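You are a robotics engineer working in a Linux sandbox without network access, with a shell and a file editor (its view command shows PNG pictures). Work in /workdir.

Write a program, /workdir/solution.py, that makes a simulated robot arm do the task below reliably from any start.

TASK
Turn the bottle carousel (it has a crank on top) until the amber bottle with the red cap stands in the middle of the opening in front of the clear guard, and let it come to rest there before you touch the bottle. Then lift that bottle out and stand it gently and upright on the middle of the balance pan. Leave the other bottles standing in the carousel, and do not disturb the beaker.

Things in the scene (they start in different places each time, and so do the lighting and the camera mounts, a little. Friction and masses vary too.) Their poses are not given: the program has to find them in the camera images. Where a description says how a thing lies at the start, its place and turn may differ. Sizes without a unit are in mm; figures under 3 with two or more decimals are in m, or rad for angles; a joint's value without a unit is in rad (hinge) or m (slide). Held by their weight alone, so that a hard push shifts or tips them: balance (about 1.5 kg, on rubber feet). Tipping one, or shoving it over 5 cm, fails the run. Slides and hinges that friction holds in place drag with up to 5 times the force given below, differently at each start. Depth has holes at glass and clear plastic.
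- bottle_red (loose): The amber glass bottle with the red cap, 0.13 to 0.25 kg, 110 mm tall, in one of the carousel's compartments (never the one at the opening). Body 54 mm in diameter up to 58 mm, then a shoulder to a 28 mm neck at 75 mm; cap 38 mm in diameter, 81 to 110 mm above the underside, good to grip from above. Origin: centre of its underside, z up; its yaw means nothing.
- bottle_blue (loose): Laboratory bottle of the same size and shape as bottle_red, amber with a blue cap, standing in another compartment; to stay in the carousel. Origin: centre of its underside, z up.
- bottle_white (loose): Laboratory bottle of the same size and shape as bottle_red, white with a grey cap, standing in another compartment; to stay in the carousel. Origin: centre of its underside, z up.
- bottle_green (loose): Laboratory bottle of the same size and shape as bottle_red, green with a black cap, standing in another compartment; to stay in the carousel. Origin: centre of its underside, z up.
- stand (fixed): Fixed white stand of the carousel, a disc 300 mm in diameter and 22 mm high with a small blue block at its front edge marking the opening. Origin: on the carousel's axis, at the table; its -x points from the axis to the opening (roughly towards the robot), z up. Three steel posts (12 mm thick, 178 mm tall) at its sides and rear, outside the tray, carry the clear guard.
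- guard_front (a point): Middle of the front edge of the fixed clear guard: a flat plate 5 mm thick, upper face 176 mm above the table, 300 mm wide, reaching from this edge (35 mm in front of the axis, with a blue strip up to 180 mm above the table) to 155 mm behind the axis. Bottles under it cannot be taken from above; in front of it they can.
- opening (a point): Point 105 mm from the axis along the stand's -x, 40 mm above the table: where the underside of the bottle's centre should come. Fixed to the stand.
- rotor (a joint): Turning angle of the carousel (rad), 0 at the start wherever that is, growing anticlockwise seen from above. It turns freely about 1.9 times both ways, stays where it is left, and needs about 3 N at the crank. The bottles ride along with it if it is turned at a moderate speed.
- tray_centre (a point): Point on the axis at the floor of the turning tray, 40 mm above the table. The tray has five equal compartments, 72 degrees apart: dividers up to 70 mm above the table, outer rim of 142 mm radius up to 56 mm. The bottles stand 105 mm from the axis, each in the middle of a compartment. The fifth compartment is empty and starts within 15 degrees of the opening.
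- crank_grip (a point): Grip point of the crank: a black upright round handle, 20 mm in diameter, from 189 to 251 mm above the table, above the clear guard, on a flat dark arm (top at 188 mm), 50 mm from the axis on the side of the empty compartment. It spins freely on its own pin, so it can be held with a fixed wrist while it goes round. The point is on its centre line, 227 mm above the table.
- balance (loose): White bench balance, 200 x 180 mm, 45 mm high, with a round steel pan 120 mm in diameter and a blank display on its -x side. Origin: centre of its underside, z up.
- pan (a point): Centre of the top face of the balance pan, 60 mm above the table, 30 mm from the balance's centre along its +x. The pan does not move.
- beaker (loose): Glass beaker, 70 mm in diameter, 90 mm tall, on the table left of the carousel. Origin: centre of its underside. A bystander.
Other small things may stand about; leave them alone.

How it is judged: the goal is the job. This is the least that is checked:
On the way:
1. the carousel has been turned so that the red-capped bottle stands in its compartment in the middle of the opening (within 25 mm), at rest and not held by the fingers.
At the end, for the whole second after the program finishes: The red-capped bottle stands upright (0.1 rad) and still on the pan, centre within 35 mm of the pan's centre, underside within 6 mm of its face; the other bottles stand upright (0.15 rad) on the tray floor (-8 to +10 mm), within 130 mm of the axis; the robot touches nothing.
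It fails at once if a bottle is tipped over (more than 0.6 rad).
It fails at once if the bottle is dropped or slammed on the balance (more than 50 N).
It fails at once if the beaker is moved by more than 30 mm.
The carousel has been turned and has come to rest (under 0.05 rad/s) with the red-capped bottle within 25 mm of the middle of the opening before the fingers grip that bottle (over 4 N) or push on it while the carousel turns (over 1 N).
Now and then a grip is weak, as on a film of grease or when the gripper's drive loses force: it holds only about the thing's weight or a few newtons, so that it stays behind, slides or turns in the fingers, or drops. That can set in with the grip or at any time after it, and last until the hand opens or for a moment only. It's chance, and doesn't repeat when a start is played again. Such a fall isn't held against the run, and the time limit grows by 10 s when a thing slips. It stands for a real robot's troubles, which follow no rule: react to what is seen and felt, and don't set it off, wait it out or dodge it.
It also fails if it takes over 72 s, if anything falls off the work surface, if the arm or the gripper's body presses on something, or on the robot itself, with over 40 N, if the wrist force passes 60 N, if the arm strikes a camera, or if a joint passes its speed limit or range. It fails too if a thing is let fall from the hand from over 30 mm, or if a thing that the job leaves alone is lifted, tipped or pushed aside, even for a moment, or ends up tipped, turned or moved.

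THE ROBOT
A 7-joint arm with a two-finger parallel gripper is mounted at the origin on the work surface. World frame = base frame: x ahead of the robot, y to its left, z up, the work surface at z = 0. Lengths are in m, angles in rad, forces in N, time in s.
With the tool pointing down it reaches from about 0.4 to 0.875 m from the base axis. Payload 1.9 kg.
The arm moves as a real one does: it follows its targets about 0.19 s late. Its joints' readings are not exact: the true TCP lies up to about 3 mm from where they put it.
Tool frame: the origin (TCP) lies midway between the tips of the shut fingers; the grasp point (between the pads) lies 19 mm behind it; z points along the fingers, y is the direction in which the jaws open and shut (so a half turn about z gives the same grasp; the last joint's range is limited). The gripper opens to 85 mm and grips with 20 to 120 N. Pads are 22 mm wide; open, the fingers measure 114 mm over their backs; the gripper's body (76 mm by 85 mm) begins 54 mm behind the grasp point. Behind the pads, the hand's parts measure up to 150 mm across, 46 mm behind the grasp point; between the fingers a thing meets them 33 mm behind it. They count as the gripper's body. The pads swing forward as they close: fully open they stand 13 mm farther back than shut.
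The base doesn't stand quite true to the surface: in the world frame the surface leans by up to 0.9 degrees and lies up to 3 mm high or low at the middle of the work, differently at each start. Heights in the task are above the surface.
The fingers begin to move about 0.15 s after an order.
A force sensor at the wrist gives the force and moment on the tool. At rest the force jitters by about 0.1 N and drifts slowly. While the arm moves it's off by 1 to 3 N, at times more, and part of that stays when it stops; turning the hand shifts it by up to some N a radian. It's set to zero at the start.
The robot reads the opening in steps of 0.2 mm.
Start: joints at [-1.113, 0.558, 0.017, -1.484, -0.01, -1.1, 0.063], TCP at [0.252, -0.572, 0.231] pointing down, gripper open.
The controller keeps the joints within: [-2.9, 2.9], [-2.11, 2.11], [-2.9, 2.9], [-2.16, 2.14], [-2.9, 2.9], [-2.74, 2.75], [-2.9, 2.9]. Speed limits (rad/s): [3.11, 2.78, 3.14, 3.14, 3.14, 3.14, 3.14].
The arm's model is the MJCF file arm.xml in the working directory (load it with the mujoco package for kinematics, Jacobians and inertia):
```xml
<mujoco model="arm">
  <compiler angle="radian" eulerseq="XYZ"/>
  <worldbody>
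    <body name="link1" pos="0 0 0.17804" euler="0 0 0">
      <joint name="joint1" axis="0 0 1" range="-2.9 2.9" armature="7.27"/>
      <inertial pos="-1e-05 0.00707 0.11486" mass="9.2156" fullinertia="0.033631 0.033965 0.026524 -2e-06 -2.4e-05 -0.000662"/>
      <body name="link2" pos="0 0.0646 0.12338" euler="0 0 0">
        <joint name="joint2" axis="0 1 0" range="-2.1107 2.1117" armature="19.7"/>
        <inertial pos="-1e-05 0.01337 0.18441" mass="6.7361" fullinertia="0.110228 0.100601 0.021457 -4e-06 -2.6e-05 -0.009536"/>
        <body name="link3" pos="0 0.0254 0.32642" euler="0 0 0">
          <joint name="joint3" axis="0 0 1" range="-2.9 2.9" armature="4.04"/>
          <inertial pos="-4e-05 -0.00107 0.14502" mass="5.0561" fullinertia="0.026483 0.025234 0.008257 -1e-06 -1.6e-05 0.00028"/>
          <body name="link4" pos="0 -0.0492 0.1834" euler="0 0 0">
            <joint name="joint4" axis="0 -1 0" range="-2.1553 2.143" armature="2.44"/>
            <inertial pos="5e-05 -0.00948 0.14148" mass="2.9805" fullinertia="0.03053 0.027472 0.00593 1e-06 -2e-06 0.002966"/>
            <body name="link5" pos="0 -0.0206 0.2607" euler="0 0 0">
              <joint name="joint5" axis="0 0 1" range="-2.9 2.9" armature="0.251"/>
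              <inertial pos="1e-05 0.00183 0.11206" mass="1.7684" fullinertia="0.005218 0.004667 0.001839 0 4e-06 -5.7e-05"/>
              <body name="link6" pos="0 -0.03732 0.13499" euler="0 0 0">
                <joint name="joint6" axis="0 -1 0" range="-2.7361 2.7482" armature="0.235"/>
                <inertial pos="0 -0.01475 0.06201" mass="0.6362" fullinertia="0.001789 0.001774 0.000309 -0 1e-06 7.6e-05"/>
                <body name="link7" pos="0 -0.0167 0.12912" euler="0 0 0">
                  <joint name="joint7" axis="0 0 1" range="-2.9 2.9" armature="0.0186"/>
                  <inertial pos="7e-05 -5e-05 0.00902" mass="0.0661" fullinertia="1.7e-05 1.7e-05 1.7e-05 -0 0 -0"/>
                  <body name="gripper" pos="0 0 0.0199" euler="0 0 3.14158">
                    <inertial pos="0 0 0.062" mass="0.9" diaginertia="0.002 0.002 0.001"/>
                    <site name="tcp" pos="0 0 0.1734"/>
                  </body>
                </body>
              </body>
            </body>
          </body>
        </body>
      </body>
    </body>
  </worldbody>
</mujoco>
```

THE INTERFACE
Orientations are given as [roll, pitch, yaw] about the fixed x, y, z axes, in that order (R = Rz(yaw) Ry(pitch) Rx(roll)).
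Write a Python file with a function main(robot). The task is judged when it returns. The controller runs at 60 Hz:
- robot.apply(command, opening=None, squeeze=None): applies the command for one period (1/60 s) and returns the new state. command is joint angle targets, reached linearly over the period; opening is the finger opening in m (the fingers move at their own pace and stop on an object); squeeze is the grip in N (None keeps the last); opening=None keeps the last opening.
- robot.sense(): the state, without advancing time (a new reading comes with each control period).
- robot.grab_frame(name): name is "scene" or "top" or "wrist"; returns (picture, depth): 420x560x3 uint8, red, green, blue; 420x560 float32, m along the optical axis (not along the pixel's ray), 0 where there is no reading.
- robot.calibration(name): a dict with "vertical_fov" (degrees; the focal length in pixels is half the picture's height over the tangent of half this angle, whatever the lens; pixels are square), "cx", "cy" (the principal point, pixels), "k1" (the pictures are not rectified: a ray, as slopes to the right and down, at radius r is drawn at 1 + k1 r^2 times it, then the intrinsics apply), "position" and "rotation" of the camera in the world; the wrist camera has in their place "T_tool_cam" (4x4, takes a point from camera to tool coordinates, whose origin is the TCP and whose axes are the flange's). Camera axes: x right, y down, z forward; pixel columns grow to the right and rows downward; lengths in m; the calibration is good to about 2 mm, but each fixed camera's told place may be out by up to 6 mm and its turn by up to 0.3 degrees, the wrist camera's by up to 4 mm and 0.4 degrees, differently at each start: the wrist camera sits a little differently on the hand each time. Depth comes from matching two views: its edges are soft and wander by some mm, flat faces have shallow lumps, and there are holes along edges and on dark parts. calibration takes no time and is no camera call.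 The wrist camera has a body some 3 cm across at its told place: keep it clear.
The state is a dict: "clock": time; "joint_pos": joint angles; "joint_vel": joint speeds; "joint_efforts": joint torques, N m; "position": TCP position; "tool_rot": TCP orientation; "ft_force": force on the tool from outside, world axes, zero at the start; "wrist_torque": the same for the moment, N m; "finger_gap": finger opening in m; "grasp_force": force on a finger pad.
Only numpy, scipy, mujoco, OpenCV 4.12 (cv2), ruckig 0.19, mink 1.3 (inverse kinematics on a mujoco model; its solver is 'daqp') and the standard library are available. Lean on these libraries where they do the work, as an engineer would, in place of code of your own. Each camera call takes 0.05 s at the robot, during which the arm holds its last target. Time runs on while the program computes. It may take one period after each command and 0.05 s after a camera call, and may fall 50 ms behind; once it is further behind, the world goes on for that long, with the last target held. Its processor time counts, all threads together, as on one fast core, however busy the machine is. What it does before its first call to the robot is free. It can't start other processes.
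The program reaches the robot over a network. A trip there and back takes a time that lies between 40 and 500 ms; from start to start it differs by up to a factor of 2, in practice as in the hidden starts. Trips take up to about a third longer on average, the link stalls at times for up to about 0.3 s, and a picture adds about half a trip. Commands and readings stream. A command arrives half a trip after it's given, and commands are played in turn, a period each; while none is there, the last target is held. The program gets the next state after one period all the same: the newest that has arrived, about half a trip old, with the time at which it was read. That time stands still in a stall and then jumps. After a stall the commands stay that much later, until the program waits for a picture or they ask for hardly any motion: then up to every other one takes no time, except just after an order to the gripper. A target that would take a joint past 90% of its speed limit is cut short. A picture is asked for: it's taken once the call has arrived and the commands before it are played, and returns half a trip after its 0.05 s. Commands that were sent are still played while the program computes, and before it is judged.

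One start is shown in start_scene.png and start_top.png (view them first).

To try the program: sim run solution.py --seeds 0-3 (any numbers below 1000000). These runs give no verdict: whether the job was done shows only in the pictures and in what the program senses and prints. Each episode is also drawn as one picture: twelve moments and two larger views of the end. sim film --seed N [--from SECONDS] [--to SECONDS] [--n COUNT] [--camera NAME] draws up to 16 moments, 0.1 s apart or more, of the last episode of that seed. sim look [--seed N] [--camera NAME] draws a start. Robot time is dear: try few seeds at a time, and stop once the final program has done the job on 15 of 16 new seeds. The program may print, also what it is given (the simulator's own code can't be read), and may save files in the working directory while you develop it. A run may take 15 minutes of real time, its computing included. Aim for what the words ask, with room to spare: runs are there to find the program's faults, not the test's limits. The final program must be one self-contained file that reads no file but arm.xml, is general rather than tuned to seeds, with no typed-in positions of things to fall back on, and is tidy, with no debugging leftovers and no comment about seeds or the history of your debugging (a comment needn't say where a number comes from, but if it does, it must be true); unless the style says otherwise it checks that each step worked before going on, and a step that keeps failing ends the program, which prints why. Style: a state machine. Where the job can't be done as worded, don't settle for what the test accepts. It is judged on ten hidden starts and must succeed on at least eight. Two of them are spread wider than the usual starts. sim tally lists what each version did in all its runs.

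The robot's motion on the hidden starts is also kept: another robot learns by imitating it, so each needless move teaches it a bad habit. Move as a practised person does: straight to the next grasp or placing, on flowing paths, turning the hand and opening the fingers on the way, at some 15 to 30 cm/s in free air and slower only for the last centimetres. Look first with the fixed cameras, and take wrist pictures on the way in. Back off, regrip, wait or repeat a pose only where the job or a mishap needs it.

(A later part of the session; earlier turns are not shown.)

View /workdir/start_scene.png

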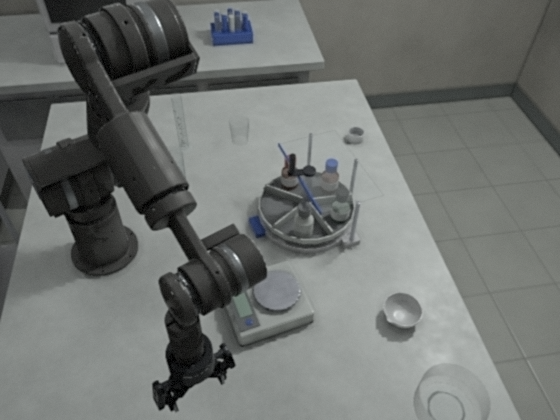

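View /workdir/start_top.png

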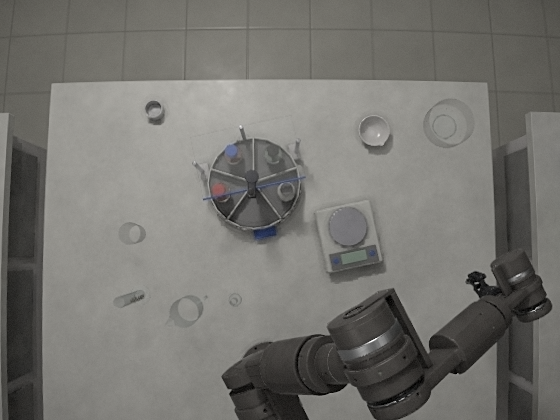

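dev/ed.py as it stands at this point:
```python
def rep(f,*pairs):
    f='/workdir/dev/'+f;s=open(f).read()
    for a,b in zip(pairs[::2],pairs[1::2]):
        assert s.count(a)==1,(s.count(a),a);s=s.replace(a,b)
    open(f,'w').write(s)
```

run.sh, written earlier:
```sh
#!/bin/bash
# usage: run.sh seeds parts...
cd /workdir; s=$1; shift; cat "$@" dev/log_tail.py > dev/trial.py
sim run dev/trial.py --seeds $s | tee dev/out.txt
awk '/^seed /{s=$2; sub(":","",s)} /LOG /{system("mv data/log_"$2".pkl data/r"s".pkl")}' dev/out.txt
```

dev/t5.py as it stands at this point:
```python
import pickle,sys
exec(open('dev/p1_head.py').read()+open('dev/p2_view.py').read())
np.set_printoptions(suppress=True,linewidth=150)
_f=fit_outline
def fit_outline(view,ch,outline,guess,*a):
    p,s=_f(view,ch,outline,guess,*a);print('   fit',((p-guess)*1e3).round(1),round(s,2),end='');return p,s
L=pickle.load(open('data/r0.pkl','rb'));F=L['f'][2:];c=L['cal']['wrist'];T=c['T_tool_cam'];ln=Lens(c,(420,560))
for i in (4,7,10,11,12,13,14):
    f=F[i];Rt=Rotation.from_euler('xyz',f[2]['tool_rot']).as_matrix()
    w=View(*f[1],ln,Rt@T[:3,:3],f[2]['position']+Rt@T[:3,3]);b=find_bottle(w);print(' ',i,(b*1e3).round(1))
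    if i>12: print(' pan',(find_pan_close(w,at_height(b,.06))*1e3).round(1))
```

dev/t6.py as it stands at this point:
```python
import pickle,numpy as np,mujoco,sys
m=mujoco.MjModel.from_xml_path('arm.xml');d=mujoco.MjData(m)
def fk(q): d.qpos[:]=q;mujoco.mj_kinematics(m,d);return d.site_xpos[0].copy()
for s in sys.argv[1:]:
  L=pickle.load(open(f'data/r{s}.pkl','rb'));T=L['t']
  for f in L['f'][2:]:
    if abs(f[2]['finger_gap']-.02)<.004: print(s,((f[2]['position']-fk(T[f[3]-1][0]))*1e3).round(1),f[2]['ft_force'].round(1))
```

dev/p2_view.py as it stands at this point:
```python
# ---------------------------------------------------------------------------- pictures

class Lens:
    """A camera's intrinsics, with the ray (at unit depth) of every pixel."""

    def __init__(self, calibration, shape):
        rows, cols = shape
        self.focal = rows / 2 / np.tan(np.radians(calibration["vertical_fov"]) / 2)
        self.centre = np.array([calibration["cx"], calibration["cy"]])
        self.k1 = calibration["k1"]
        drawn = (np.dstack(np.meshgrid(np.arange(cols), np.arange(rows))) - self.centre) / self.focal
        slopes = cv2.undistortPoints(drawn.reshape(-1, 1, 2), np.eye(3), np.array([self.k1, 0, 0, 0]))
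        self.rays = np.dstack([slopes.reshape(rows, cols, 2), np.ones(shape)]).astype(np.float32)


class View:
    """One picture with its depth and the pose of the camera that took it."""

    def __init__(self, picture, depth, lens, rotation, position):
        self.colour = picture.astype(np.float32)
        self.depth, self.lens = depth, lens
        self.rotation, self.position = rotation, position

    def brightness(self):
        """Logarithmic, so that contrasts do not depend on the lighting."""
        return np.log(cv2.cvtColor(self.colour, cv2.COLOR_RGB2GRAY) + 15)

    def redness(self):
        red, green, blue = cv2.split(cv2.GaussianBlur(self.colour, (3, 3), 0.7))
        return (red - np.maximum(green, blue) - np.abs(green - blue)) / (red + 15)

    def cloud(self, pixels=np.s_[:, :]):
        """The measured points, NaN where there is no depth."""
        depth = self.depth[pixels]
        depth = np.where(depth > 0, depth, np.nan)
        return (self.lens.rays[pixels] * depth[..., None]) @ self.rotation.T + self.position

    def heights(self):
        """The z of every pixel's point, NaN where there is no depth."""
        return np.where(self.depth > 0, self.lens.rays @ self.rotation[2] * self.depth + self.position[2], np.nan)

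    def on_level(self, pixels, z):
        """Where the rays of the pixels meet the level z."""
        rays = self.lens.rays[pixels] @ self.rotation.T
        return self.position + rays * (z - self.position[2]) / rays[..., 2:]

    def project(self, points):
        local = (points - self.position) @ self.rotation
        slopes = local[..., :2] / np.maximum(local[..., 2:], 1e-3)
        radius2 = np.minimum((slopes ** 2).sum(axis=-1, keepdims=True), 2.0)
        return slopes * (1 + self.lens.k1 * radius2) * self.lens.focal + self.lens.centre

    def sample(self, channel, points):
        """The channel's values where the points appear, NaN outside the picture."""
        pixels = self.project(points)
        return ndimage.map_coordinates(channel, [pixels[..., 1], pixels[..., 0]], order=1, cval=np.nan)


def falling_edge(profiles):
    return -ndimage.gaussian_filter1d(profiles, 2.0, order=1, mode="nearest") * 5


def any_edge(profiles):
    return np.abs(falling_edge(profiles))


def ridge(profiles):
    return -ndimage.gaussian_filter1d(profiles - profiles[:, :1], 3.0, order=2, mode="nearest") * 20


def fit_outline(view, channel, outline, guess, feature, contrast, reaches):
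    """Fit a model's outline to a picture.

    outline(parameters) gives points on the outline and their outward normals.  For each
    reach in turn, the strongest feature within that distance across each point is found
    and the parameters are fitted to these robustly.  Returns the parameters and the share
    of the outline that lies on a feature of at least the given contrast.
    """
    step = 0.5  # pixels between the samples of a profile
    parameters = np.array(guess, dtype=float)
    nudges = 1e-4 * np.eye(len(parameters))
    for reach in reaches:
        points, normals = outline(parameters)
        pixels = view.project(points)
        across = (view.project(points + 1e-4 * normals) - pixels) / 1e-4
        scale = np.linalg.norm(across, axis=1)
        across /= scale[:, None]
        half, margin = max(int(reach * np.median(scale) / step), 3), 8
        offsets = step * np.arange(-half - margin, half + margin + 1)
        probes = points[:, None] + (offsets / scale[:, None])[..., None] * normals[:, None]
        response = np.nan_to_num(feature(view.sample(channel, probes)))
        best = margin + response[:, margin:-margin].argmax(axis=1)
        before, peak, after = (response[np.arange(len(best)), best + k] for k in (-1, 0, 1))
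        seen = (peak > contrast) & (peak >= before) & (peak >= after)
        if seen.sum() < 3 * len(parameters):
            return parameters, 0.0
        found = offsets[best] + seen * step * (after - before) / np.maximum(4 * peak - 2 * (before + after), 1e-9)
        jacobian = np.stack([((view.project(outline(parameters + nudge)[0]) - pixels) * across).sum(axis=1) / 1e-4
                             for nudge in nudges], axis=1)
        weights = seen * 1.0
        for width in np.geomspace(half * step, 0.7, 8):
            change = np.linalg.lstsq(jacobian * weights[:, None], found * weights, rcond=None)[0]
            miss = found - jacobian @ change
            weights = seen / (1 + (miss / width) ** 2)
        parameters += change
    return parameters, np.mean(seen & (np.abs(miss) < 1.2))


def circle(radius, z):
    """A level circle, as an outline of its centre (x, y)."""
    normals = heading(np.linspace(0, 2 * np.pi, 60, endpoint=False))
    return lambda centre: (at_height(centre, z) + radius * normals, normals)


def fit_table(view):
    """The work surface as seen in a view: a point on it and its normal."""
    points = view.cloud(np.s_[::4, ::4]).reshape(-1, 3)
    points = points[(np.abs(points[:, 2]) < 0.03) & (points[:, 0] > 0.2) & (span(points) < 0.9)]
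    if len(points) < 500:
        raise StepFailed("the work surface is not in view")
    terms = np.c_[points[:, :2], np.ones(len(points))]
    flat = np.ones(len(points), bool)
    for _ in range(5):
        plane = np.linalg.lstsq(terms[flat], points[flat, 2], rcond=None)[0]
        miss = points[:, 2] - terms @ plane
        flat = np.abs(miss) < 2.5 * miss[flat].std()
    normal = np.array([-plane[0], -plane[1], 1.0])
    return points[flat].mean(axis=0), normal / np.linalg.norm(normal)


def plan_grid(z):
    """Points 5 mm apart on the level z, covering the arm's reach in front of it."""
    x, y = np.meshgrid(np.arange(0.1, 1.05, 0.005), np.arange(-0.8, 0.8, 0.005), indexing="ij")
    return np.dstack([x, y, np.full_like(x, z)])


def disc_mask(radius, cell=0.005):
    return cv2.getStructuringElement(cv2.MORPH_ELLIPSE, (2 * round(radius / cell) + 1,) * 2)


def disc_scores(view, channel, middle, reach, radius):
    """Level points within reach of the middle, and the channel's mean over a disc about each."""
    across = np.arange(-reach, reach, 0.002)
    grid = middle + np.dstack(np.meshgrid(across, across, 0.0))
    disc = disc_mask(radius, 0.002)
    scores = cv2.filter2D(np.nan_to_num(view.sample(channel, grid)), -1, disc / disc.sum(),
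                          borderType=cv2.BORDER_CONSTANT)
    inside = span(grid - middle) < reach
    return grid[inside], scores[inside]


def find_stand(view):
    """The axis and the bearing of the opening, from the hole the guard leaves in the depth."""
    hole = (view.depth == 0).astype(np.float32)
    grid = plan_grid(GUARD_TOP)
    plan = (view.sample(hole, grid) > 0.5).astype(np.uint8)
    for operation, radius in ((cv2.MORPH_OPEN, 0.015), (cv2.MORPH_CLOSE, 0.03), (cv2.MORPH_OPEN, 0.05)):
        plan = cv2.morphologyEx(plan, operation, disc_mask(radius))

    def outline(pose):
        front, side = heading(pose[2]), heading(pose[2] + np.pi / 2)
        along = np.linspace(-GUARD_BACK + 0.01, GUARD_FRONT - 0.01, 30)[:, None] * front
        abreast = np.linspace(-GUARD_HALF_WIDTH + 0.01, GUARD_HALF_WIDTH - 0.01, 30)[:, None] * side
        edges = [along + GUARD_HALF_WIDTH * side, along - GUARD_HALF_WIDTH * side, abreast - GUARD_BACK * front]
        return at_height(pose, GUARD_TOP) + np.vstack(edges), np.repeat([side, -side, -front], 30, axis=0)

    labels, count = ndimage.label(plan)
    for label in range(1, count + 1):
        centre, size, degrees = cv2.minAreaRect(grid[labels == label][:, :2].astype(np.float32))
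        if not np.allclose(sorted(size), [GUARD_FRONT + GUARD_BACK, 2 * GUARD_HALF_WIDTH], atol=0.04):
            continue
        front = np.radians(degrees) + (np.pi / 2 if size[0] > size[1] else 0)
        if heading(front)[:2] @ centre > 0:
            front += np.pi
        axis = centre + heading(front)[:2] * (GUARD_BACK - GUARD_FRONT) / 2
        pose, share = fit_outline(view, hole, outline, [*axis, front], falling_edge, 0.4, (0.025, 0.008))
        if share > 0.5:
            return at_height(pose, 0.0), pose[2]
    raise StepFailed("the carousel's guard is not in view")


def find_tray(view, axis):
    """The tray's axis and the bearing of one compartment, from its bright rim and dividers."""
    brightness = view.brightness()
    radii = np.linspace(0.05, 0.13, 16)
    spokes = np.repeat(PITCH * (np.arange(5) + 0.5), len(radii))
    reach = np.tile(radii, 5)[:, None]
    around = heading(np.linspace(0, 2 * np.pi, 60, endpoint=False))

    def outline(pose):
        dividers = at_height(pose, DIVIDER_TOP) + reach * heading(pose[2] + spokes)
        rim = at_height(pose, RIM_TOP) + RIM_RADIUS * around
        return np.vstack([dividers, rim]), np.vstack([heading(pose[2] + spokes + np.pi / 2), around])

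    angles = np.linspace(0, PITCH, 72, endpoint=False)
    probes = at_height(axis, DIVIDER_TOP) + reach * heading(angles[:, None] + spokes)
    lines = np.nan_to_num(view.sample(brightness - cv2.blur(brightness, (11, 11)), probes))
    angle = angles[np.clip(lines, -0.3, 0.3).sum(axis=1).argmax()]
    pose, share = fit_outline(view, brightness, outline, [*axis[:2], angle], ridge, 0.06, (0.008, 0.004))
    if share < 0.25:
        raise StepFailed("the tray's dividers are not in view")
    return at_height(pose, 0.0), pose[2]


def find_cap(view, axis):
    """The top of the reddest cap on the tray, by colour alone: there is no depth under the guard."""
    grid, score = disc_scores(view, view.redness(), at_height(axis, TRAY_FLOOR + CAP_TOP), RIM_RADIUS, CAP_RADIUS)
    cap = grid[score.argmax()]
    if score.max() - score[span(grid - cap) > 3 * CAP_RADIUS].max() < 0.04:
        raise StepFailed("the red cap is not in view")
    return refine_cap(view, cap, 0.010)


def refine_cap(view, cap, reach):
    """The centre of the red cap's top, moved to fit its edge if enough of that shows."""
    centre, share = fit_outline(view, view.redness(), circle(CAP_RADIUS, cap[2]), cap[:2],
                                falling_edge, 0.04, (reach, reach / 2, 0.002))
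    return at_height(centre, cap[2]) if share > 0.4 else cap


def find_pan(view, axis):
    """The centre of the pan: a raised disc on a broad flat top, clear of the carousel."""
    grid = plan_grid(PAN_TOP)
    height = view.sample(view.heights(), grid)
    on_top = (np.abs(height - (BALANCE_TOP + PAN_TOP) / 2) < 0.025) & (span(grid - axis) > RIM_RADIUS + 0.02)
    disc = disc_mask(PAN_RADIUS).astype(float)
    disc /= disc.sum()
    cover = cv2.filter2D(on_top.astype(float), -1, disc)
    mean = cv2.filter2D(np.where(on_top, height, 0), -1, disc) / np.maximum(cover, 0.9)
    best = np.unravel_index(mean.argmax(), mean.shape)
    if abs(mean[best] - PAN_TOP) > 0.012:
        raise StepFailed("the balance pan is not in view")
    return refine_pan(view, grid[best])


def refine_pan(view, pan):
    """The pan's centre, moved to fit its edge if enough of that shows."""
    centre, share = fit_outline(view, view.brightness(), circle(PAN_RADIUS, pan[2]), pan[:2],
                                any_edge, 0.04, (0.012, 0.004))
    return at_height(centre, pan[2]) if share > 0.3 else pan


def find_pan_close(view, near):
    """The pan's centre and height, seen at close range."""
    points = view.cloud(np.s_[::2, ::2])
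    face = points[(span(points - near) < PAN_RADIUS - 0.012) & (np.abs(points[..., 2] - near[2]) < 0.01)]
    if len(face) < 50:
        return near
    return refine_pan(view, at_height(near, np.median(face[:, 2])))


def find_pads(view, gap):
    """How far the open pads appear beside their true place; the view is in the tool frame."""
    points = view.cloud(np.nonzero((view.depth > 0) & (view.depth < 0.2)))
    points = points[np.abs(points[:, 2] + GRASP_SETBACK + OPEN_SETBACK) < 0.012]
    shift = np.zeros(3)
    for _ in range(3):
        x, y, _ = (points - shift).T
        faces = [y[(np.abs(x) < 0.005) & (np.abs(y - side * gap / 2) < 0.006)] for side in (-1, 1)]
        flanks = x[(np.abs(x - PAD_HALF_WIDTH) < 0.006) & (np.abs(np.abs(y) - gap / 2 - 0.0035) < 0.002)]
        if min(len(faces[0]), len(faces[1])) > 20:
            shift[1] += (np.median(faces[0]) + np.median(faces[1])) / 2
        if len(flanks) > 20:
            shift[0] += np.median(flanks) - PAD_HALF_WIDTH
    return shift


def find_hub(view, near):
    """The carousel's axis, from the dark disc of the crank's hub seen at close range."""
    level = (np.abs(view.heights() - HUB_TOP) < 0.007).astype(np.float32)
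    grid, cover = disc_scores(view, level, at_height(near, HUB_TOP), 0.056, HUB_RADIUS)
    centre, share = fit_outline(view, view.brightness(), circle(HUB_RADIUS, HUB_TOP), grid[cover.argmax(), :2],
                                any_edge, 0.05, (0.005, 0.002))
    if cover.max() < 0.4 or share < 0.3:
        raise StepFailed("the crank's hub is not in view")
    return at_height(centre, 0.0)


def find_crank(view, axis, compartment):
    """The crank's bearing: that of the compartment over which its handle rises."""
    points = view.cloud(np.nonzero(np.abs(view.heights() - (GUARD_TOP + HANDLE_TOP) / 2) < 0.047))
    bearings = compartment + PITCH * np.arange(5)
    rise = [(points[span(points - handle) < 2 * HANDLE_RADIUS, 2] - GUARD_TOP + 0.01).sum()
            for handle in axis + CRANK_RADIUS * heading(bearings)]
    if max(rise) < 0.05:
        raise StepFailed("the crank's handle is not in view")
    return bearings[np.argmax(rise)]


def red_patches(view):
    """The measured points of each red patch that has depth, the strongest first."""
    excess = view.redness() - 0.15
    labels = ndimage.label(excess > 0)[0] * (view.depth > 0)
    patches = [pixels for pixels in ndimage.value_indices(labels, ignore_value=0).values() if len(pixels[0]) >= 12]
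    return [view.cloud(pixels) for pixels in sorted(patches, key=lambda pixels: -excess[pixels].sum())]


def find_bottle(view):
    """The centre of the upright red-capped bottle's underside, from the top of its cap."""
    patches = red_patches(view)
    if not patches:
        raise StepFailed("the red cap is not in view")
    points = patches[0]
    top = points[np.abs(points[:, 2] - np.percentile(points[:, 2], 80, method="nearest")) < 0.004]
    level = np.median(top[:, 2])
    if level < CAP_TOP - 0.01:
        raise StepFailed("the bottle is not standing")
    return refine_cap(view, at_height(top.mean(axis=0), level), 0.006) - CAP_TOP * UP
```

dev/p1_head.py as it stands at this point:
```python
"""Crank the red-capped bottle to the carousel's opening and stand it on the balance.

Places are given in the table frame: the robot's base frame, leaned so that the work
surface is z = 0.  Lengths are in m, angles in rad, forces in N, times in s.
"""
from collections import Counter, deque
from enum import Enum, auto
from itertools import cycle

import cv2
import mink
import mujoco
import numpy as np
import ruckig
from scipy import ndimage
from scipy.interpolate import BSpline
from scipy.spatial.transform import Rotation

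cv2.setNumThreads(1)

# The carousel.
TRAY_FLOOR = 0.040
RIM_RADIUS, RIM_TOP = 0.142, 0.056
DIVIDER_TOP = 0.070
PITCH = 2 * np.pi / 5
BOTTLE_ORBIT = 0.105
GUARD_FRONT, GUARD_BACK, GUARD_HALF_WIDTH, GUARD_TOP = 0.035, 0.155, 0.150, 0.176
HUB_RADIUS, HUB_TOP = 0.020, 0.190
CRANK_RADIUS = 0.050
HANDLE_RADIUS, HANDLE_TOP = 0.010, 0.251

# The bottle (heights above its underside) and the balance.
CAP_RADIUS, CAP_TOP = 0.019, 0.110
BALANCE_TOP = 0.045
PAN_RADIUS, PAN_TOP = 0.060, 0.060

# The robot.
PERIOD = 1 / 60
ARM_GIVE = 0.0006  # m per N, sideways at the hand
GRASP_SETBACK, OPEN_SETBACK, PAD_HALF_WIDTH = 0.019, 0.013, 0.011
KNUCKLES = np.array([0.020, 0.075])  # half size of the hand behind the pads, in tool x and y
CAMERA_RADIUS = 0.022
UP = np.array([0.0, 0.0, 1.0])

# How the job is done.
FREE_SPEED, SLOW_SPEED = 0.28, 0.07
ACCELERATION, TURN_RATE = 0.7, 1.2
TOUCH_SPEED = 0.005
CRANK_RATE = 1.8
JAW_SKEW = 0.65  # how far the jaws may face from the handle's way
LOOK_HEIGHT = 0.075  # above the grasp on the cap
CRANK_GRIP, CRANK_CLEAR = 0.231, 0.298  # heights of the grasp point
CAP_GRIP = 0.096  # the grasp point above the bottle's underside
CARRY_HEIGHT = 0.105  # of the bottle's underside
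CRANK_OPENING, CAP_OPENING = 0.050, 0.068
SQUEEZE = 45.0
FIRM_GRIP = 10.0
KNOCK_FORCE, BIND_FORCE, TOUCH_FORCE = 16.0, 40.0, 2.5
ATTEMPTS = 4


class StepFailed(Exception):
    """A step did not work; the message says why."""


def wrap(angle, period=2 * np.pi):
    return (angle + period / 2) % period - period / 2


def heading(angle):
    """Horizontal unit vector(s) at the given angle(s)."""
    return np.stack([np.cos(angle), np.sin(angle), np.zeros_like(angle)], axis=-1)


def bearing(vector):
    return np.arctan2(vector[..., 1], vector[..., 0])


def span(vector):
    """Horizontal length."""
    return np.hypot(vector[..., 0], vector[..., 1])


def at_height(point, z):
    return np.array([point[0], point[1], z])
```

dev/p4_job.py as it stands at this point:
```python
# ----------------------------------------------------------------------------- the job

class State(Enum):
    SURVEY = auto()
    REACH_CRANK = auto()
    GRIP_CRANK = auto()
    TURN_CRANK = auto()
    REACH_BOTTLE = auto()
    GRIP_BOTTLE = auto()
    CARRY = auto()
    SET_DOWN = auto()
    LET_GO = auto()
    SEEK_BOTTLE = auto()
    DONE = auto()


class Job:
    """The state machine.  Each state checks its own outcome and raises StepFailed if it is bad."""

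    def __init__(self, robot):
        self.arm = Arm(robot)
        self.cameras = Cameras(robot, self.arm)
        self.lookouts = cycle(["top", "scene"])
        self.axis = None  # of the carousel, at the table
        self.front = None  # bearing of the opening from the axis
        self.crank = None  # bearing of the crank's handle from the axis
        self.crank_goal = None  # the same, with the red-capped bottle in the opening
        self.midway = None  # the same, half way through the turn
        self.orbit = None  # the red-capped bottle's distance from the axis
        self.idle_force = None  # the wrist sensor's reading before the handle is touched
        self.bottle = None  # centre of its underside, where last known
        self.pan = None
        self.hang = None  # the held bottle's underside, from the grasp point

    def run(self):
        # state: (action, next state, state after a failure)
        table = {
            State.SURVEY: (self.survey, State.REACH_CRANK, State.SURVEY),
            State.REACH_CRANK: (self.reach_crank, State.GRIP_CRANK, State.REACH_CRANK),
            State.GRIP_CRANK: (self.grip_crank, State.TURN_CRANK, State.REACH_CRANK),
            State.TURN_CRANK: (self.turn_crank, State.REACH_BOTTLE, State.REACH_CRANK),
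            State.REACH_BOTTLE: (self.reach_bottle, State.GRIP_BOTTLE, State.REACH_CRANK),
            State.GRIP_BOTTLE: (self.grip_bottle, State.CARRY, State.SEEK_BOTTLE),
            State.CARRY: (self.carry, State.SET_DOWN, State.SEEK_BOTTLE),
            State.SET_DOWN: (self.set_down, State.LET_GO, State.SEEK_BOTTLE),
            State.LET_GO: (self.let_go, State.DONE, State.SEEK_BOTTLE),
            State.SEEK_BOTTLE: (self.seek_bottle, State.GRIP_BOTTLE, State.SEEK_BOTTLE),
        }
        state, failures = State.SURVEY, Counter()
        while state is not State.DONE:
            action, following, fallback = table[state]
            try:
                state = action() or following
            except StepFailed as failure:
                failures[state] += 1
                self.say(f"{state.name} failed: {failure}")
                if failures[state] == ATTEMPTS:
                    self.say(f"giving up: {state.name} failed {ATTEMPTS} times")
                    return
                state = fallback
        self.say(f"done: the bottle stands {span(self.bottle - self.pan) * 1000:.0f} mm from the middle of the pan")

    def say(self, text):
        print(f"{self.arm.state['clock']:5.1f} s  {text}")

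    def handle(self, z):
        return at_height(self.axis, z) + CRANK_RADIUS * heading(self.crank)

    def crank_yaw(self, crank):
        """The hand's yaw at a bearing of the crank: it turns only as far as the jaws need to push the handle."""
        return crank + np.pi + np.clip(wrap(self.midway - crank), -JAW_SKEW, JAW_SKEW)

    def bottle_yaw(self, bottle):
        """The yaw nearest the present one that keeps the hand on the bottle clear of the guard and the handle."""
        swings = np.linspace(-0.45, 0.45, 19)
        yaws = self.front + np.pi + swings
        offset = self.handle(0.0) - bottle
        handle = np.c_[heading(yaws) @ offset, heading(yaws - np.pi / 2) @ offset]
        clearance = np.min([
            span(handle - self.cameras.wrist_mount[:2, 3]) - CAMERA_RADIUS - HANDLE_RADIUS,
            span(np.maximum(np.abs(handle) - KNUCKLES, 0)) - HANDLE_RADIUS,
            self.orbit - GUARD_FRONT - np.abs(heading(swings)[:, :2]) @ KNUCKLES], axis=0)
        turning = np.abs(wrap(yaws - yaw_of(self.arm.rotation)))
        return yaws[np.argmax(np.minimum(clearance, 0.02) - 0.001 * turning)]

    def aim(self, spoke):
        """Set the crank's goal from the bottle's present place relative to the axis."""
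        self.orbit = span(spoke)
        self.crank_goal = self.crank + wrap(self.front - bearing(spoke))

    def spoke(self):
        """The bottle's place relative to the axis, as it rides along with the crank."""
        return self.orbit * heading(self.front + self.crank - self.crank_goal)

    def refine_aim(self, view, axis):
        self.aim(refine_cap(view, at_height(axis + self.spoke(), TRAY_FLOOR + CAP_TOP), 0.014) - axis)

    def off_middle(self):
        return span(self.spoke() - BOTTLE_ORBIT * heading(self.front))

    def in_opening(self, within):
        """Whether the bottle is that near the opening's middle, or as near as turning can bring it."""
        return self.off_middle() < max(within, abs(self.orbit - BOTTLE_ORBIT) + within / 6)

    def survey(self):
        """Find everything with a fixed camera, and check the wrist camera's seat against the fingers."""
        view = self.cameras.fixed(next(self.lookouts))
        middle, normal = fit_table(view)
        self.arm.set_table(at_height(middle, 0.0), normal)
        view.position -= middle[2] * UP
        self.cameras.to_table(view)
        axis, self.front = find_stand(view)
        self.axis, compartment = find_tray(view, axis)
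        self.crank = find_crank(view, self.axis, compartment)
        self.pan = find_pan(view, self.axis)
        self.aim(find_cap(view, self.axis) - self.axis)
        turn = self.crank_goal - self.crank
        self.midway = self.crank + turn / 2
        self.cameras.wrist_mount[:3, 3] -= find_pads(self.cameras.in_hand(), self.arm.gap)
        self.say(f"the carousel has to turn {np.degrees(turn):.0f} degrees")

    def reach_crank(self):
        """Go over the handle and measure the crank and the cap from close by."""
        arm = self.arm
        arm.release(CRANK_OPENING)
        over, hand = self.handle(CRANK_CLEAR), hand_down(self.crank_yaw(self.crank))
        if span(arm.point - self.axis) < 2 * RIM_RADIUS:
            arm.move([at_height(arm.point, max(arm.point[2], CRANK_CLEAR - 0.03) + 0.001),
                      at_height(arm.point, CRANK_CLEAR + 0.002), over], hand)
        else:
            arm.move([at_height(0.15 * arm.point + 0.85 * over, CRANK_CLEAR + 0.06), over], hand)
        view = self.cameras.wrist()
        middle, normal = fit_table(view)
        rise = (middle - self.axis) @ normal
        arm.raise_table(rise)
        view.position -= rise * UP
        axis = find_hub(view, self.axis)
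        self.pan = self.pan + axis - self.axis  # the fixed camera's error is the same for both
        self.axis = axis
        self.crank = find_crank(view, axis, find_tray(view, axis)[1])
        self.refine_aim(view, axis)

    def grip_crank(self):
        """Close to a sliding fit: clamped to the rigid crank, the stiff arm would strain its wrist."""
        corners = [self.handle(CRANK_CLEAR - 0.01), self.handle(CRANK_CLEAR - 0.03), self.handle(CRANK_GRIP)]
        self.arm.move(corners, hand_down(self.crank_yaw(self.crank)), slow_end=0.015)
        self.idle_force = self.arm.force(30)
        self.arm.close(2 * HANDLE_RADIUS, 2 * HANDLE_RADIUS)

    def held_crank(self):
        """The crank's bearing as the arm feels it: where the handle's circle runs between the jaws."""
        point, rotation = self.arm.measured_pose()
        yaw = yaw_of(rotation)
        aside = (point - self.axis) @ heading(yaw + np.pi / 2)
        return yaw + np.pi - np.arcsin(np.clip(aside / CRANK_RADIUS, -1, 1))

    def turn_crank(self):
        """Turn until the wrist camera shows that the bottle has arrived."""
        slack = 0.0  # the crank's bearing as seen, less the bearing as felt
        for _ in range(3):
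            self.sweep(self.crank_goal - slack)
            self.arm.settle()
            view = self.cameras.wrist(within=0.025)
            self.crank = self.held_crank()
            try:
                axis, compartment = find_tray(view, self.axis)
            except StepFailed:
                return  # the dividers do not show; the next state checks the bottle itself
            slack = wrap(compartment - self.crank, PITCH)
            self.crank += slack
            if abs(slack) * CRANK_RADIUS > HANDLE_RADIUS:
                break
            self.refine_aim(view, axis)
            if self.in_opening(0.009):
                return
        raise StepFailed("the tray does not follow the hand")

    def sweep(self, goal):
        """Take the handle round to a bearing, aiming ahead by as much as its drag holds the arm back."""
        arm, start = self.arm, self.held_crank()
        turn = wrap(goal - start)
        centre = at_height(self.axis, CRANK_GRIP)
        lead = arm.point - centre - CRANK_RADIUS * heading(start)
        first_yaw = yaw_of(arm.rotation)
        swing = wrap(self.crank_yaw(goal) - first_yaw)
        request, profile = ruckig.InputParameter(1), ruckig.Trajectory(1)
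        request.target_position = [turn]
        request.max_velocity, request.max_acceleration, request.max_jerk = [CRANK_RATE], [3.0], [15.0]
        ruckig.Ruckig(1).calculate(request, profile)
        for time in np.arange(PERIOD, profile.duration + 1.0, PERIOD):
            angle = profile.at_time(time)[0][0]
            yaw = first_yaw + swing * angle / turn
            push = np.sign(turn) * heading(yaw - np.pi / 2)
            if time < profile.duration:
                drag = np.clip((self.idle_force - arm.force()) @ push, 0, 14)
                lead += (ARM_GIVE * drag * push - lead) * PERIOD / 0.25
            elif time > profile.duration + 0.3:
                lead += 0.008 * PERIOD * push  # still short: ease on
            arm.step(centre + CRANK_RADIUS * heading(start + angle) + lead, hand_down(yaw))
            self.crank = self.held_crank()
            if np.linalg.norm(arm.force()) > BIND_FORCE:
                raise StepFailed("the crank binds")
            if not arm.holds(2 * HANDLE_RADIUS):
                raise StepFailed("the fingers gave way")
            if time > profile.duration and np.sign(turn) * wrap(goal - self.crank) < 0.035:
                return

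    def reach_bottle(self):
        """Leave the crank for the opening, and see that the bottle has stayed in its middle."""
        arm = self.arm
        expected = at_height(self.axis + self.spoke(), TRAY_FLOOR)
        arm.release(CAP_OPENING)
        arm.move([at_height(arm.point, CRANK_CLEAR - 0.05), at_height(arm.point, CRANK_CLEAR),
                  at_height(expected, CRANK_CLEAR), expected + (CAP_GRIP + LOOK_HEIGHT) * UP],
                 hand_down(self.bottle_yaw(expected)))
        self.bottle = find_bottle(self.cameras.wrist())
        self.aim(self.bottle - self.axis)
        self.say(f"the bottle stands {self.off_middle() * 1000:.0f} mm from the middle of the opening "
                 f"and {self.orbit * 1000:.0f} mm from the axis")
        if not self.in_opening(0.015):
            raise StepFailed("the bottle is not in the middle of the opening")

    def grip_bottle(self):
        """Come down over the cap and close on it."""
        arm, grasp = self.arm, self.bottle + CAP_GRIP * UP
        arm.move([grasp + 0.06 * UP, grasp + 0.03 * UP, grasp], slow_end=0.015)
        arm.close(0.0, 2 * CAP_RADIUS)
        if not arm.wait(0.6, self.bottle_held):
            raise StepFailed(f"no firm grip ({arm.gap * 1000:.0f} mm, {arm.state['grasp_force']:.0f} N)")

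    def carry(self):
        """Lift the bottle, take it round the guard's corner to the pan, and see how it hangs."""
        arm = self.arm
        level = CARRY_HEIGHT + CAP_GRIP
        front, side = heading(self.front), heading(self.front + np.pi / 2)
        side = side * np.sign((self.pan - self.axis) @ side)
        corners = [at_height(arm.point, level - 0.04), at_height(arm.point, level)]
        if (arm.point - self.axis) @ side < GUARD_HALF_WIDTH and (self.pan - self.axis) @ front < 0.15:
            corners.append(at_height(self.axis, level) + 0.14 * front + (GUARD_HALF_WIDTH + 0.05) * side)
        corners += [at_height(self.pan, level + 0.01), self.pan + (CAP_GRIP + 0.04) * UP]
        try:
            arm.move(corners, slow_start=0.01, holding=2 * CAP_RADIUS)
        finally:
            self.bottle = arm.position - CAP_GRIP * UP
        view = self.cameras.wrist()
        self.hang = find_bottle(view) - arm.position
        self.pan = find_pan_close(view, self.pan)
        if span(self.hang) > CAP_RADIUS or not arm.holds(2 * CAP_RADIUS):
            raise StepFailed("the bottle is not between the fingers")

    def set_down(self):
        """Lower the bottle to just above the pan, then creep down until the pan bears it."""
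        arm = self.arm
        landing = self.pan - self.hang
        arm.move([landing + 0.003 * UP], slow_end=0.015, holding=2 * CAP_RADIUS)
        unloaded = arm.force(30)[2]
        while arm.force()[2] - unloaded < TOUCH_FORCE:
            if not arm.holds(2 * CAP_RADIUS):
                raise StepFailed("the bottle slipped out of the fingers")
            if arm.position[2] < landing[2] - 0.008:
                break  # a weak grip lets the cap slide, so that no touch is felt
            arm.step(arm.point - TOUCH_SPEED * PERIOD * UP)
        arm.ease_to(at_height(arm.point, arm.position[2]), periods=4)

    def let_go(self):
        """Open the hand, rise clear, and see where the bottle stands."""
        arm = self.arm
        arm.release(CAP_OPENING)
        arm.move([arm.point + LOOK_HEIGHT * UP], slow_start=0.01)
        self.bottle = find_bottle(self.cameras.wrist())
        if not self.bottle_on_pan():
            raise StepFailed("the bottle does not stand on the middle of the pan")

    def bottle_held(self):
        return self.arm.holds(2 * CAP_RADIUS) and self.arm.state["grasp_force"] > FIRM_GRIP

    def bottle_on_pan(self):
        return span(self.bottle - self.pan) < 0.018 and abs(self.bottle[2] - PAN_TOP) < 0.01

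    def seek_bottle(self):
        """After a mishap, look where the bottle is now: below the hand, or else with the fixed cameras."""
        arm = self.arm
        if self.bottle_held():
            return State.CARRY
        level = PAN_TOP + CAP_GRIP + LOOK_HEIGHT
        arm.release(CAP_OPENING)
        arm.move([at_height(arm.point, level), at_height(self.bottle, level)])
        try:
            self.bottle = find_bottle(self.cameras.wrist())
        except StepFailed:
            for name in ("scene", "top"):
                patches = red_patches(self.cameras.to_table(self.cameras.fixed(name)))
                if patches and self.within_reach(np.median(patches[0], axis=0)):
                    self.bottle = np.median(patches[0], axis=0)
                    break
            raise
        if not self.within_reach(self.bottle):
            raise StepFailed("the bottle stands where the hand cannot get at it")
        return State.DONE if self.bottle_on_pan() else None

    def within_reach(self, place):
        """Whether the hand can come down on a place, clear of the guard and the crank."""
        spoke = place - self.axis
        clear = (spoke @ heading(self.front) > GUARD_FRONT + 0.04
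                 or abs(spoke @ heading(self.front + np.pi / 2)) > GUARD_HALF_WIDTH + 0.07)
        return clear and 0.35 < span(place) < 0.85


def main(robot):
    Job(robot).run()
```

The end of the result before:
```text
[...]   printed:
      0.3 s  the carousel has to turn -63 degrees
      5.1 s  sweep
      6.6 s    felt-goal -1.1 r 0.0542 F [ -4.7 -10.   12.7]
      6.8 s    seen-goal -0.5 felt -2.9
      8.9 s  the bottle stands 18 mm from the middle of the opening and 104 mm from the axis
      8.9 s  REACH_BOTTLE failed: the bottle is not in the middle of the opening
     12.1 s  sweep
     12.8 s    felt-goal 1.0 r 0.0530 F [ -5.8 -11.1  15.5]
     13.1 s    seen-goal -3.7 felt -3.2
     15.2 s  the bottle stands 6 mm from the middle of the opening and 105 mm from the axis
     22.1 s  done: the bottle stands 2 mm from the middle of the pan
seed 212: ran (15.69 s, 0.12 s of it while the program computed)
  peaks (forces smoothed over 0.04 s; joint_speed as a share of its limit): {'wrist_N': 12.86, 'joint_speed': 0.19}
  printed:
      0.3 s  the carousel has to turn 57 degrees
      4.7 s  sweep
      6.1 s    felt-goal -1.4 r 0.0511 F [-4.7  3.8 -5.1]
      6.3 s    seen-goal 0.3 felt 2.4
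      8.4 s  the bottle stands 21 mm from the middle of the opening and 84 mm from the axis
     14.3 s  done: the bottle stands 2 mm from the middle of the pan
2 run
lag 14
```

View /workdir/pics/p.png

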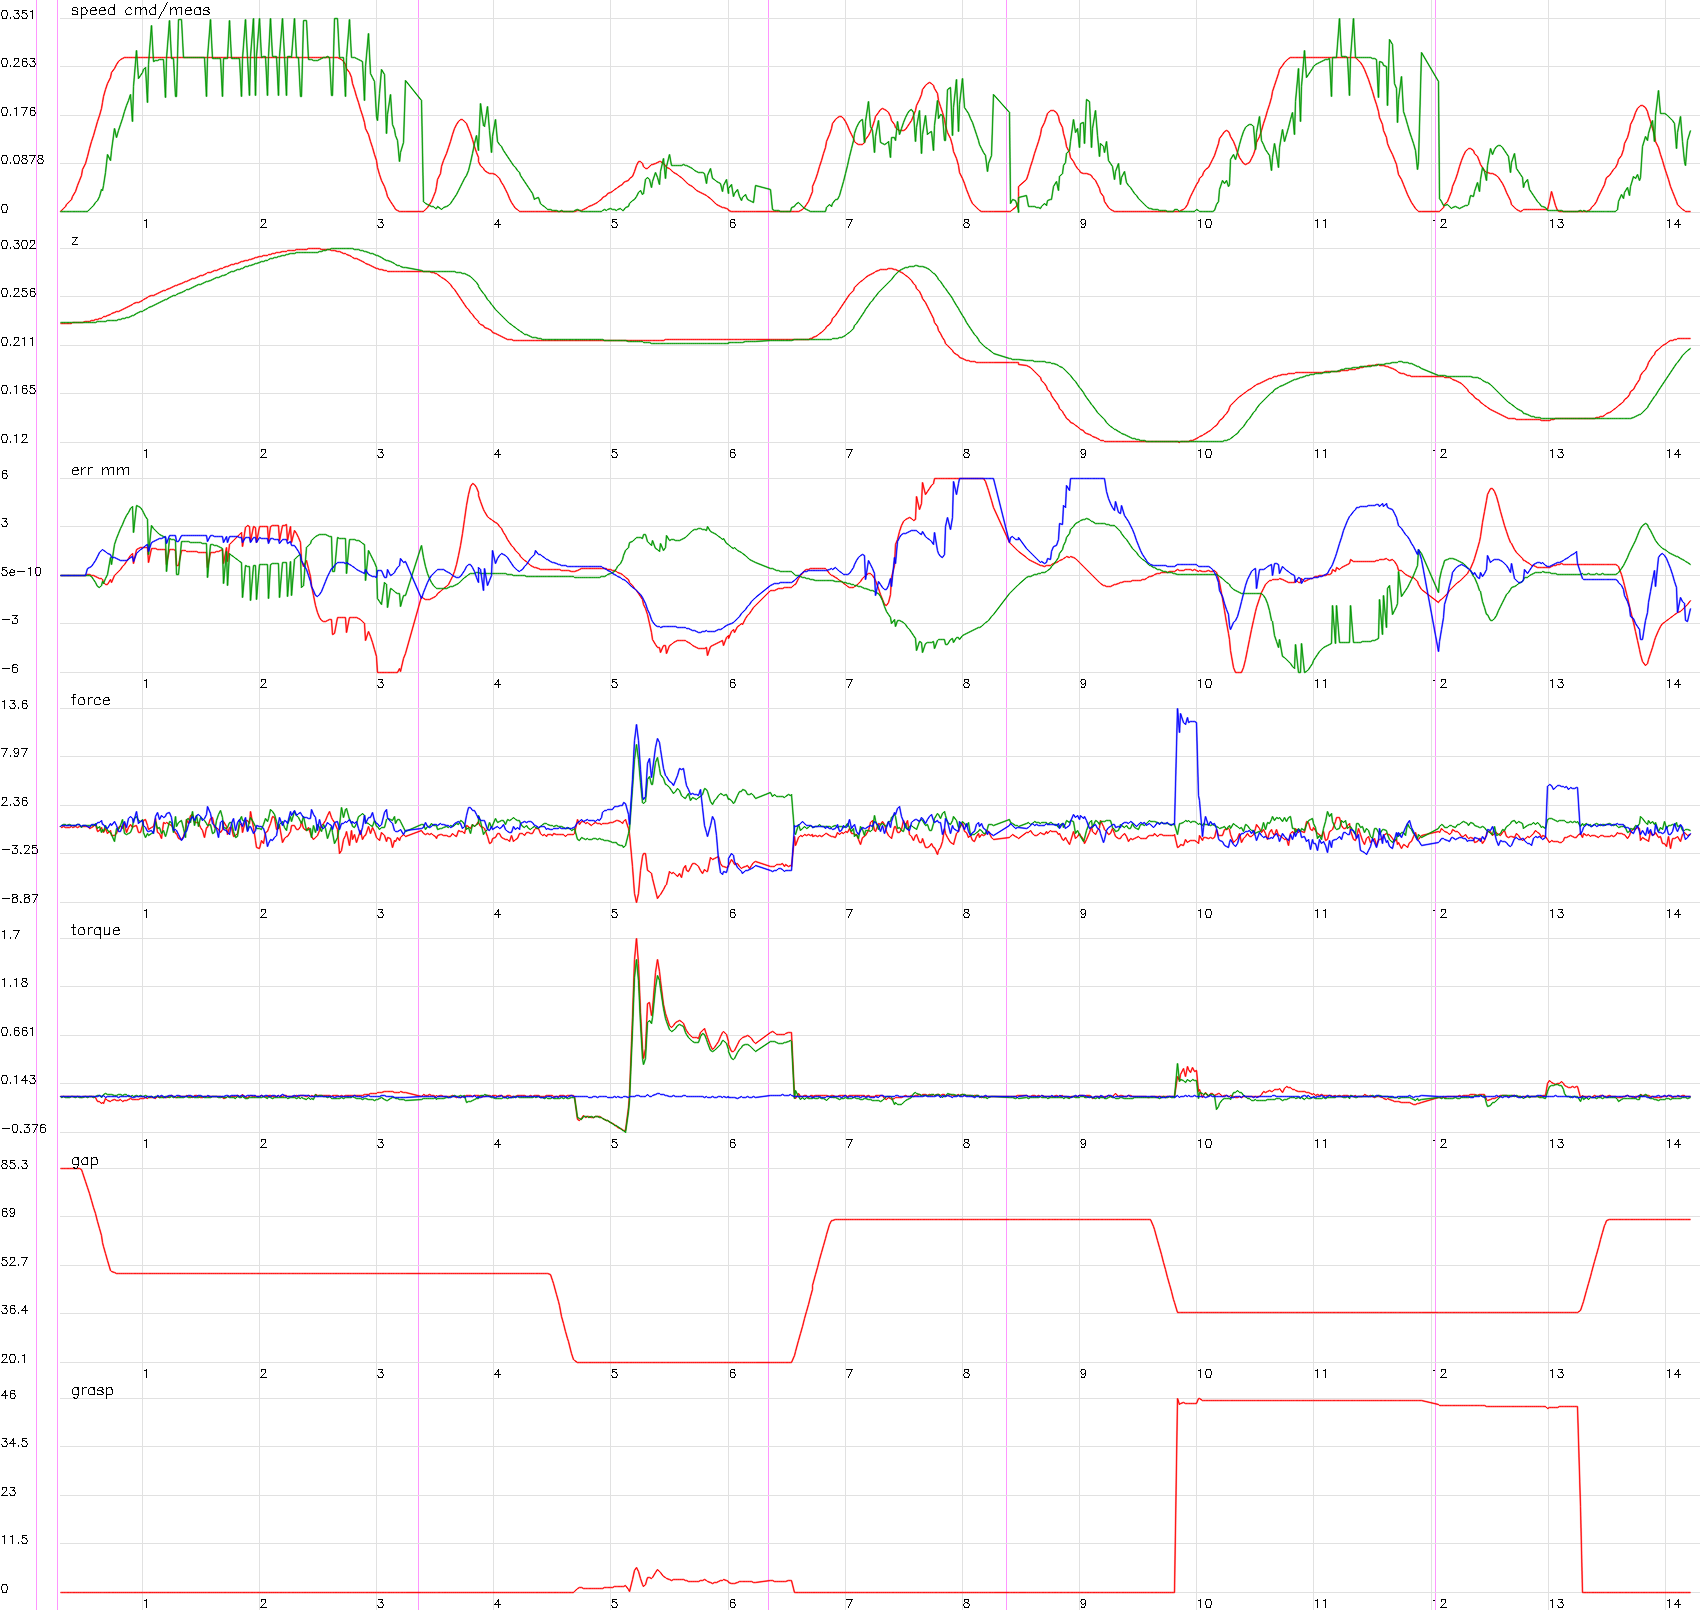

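```bash
cd /workdir; cat > dev/t10.py <<'E'
import pickle,sys
exec(open('dev/p1_head.py').read()+open('dev/p2_view.py').read())
def cand(view,axis,near):
    redness=view.redness();r,g,b=cv2.split(cv2.GaussianBlur(view.colour,(3,3),.7))
    ev=np.clip(redness,0,0.2)
    grid,score=disc_scores(view,ev+0.05*redness,at_height(near if near is not None else axis,.15),.05 if near is not None else .142,CAP_RADIUS)
    cap=grid[score.argmax()]
    c,s=fit_outline(view,np.maximum(redness,0),circle(.019,.15),cap[:2],falling_edge,.04,(.008,.004,.002))
    return cap,at_height(c,.15),s
tiles=[]
for s in [0,1,2,3,4,5,6,7,8,9,10,101,104,106,203,211,212]:
  L=pickle.load(open(f'data/r{s}.pkl','rb'));F=L['f'];c=L['cal']['top']
  v=View(*F[0][1],Lens(c,(420,560)),Rotation.from_euler('xyz',c['rotation']).as_matrix(),c['position'])
  p,n=fit_table(v);R=Rotation.align_vectors([UP],[n])[0].as_matrix();p0=at_height(p,0);v.rotation=R@v.rotation;v.position=R@(v.position-p)+p0
  ax,fr=find_stand(v);V=[(v,*find_tray(v,ax))];c=L['cal']['wrist'];T=c['T_tool_cam'];ln=Lens(c,(420,560))
  for f in F[2:4]+[next(f for f in F[2:] if f[2]['finger_gap']>.06)]:
    Rt=Rotation.from_euler('xyz',f[2]['tool_rot']).as_matrix();pos=(2*f[2]['position']+L['t'][f[3]-1][3]['position'])/3;w=View(*f[1],ln,R@Rt@T[:3,:3],R@(pos+Rt@T[:3,3]-p0)+p0)
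    if f is F[2]: pw,nw=fit_table(w);dz=(pw-ax)@nw
    w.position-=dz*UP
    if f is F[2]: ax=find_hub(w,ax)
    try: V.append((w,*find_tray(w,ax)))
    except StepFailed: V.append((w,*V[-1][1:]))
  w,a,an=V[3];b=find_bottle(w);truth=wrap(bearing(b-a)-an,PITCH);o=f'{s:3d} truth {np.degrees(truth):5.1f} r{span(b-a)*1e3:4.0f}'
  E=lambda p:np.degrees(wrap(bearing(p-a)-an-truth,PITCH))
  for i,(w,a,an) in enumerate(V[:3]):
    if i==0:o+=f' old {E(find_cap(w,a)):5.1f}'
    g,c,sh=cand(w,a,[None,a+sp if i else 0,b+[.005,.012,0]][i]);sp=c-a;o+=f' | {E(g):5.1f} {E(c):5.1f} r{span(c-a)*1e3:4.0f} ({sh:.2f})'
  print(o)
E
python3 dev/t10.py
```

```text
  0 truth  -0.8 r 104 old   0.6 |   0.7   0.6 r 103 (1.00) |   1.3   1.0 r 105 (0.53) |  -1.3  -0.4 r 104 (0.75)
  1 truth  -0.2 r 104 old  -1.0 |  -0.6  -0.9 r 103 (1.00) |  -2.5  -0.2 r  96 (0.22) |   1.0  -0.3 r 103 (0.63)
  2 truth   0.2 r 103 old  -1.0 |  -1.4  -1.0 r 105 (1.00) |  -1.1   0.0 r 106 (0.67) |   0.8   0.1 r 104 (0.77)
  3 truth   0.1 r 104 old  -0.6 |  -2.5  -0.6 r 107 (0.85) |  -0.2   0.1 r 104 (0.48) |   0.7   0.0 r 101 (0.58)
  4 truth   0.7 r 105 old  -1.6 |  -4.7  -1.5 r 105 (0.62) |  -1.1  -0.5 r 103 (0.72) |  -0.5  -0.6 r 102 (0.72)
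  5 truth  -1.2 r 104 old   0.2 |  -0.5   0.2 r 104 (0.83) |   1.2   1.1 r 105 (0.87) |   0.8   1.7 r  90 (0.40)
  6 truth   0.7 r 104 old  -0.9 |  -1.1  -0.9 r 104 (1.00) |  -0.1  -1.6 r  99 (0.27) |  -1.7  -1.1 r 103 (0.58)
  7 truth   1.1 r 103 old  -0.6 |   1.3  -0.6 r 103 (0.72) |   0.9  -0.7 r 106 (0.62) |  -0.2  -0.6 r 103 (0.65)
  8 truth  -0.1 r 105 old  -0.0 |   3.0   0.1 r 107 (0.82) |  -1.9   0.5 r 105 (0.57) |   0.8  -0.0 r 104 (0.58)
  9 truth  -0.8 r 104 old   1.5 |   1.8   1.5 r 102 (0.95) |   0.6   0.5 r 104 (0.57) |   0.5   0.3 r 103 (0.77)
 10 truth   5.6 r  98 old  -0.5 |   1.8  -0.2 r  97 (0.95) |   2.0   0.4 r  97 (0.60) |   0.2   0.1 r  96 (0.78)
101 truth   1.4 r 104 old  -1.2 |  -1.8  -1.2 r 103 (1.00) |  -2.7  -1.8 r 105 (0.53) |   0.5  -0.1 r 104 (0.77)
104 truth  -5.7 r  92 old  -1.3 |  -4.3  -6.2 r  99 (0.40) |  -0.7  -0.5 r  93 (0.78) |   0.5   0.1 r  90 (0.63)
106 truth  -1.0 r 103 old   0.1 |   0.8   0.1 r 101 (1.00) |   1.1   1.1 r 105 (0.40) |  -0.4  -0.3 r 103 (0.70)
203 truth  -6.3 r  86 old  -9.0 |  -4.7  -8.6 r  93 (0.53) |  -0.5  -0.8 r  86 (0.72) |   0.2  -0.1 r  83 (0.68)
211 truth  -0.4 r 106 old -10.7 |  -9.7 -11.3 r 114 (0.33) |   0.3  -0.3 r 105 (0.67) |   1.1   0.4 r 103 (0.85)
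212 truth   2.3 r  82 old   8.4 |   4.5  -0.2 r  84 (0.57) |  -0.7  -0.3 r  84 (0.70) |  -0.5  -0.0 r  82 (0.70)
```

```bash
cd /workdir/dev; python3 - <<'E'
from ed import rep
s=open('p2_view.py').read();a=s.index('    return refine_cap(view, cap, 0.010)');b=s.index('def find_pan(')
s=s[:a]+'''    return find_cap_near(view, cap)


def find_cap_near(view, expected):
    """The top of the red cap near a place.  Redness is clipped, as the guard dulls the part it covers."""
    redness = view.redness()
    grid, score = disc_scores(view, np.clip(redness, 0, 0.2) + 0.05 * redness, expected, 0.05, CAP_RADIUS)
    return refine_cap(view, redness, grid[score.argmax()], otherwise=expected)


def refine_cap(view, redness, guess, otherwise):
    """The centre of the red cap's top, fitted to its edge if enough of that shows."""
    centre, share = fit_outline(view, np.maximum(redness, 0), circle(CAP_RADIUS, guess[2]), guess[:2],
                                falling_edge, 0.04, (0.008, 0.004, 0.002))
    return at_height(centre, guess[2]) if share > 0.42 else otherwise


'''+s[b:]
open('p2_view.py','w').write(s)
rep('p2_view.py','    return refine_cap(view, at_height(top.mean(axis=0), level), 0.006) - CAP_TOP * UP','    middle = at_height(top.mean(axis=0), level)\n    return refine_cap(view, view.redness(), middle, otherwise=middle) - CAP_TOP * UP')
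rep('p1_head.py','ARM_GIVE = 0.0006  # m per N, sideways at the hand','ARM_GIVE = [0.0, 5.0, 8.0, 15.0], [0.0, 0.001, 0.005, 0.008]  # sideways force, and how far the hand yields')
rep('p4_job.py','''                drag = np.clip((self.idle_force - arm.force()) @ push, 0, 14)
                lead += (ARM_GIVE * drag * push - lead)''','''                drag = (self.idle_force - arm.force()) @ push
                lead += (np.interp(drag, *ARM_GIVE) * push - lead)''')
E
cd ..; python3 dev/t7.py | grep -c "in view"; for s in 203 211; do dev/run.sh $s dev/p[1234]_*.py dev/spy.py | grep -v -e LOG -e drawn -e orbit; done
```

```text
0
seed 203: stopped at 4.34 s: the program stopped with an error, or used up its computing time (4.34 s, 0.07 s of it while the program computed)
  peaks (forces smoothed over 0.04 s; joint_speed as a share of its limit): {'wrist_N': 1.09, 'joint_speed': 0.21}
  printed:
    Traceback (most recent call last):
      File "/workdir/dev/trial.py", line 937, in main
        try: _main(W())
             ~~~~~^^^^^
      File "/workdir/dev/trial.py", line 912, in main
        Job(robot).run()
        ~~~~~~~~~~~~~~^^
      File "/workdir/dev/trial.py", line 655, in run
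        state = action() or following
                ~~~~~~^^
      File "/workdir/dev/trial.py", line 743, in reach_crank
        self.refine_aim(view, axis)
        ~~~~~~~~~~~~~~~^^^^^^^^^^^^
      File "/workdir/dev/trial.py", line 698, in refine_aim
        self.aim(refine_cap(view, at_height(axis + self.spoke(), TRAY_FLOOR + CAP_TOP), 0.014) - axis)
                 ~~~~~~~~~~^^^^^^^^^^^^^^^^^^^^^^^^^^^^^^^^^^^^^^^^^^^^^^^^^^^^^^^^^^^^^^^^^^^
    TypeError: refine_cap() missing 1 required positional argument: 'otherwise'
      0.3 s  the carousel has to turn -55 degrees
1 run
seed 211: stopped at 3.78 s: the program stopped with an error, or used up its computing time (3.78 s, 0.07 s of it while the program computed)
  peaks (forces smoothed over 0.04 s; joint_speed as a share of its limit): {'wrist_N': 1.29, 'joint_speed': 0.18}
  printed:
    Traceback (most recent call last):
      File "/workdir/dev/trial.py", line 937, in main
        try: _main(W())
             ~~~~~^^^^^
      File "/workdir/dev/trial.py", line 912, in main
        Job(robot).run()
        ~~~~~~~~~~~~~~^^
      File "/workdir/dev/trial.py", line 655, in run
        state = action() or following
                ~~~~~~^^
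      File "/workdir/dev/trial.py", line 743, in reach_crank
        self.refine_aim(view, axis)
        ~~~~~~~~~~~~~~~^^^^^^^^^^^^
      File "/workdir/dev/trial.py", line 698, in refine_aim
        self.aim(refine_cap(view, at_height(axis + self.spoke(), TRAY_FLOOR + CAP_TOP), 0.014) - axis)
                 ~~~~~~~~~~^^^^^^^^^^^^^^^^^^^^^^^^^^^^^^^^^^^^^^^^^^^^^^^^^^^^^^^^^^^^^^^^^^^
    TypeError: refine_cap() missing 1 required positional argument: 'otherwise'
      0.3 s  the carousel has to turn -63 degrees
1 run
```

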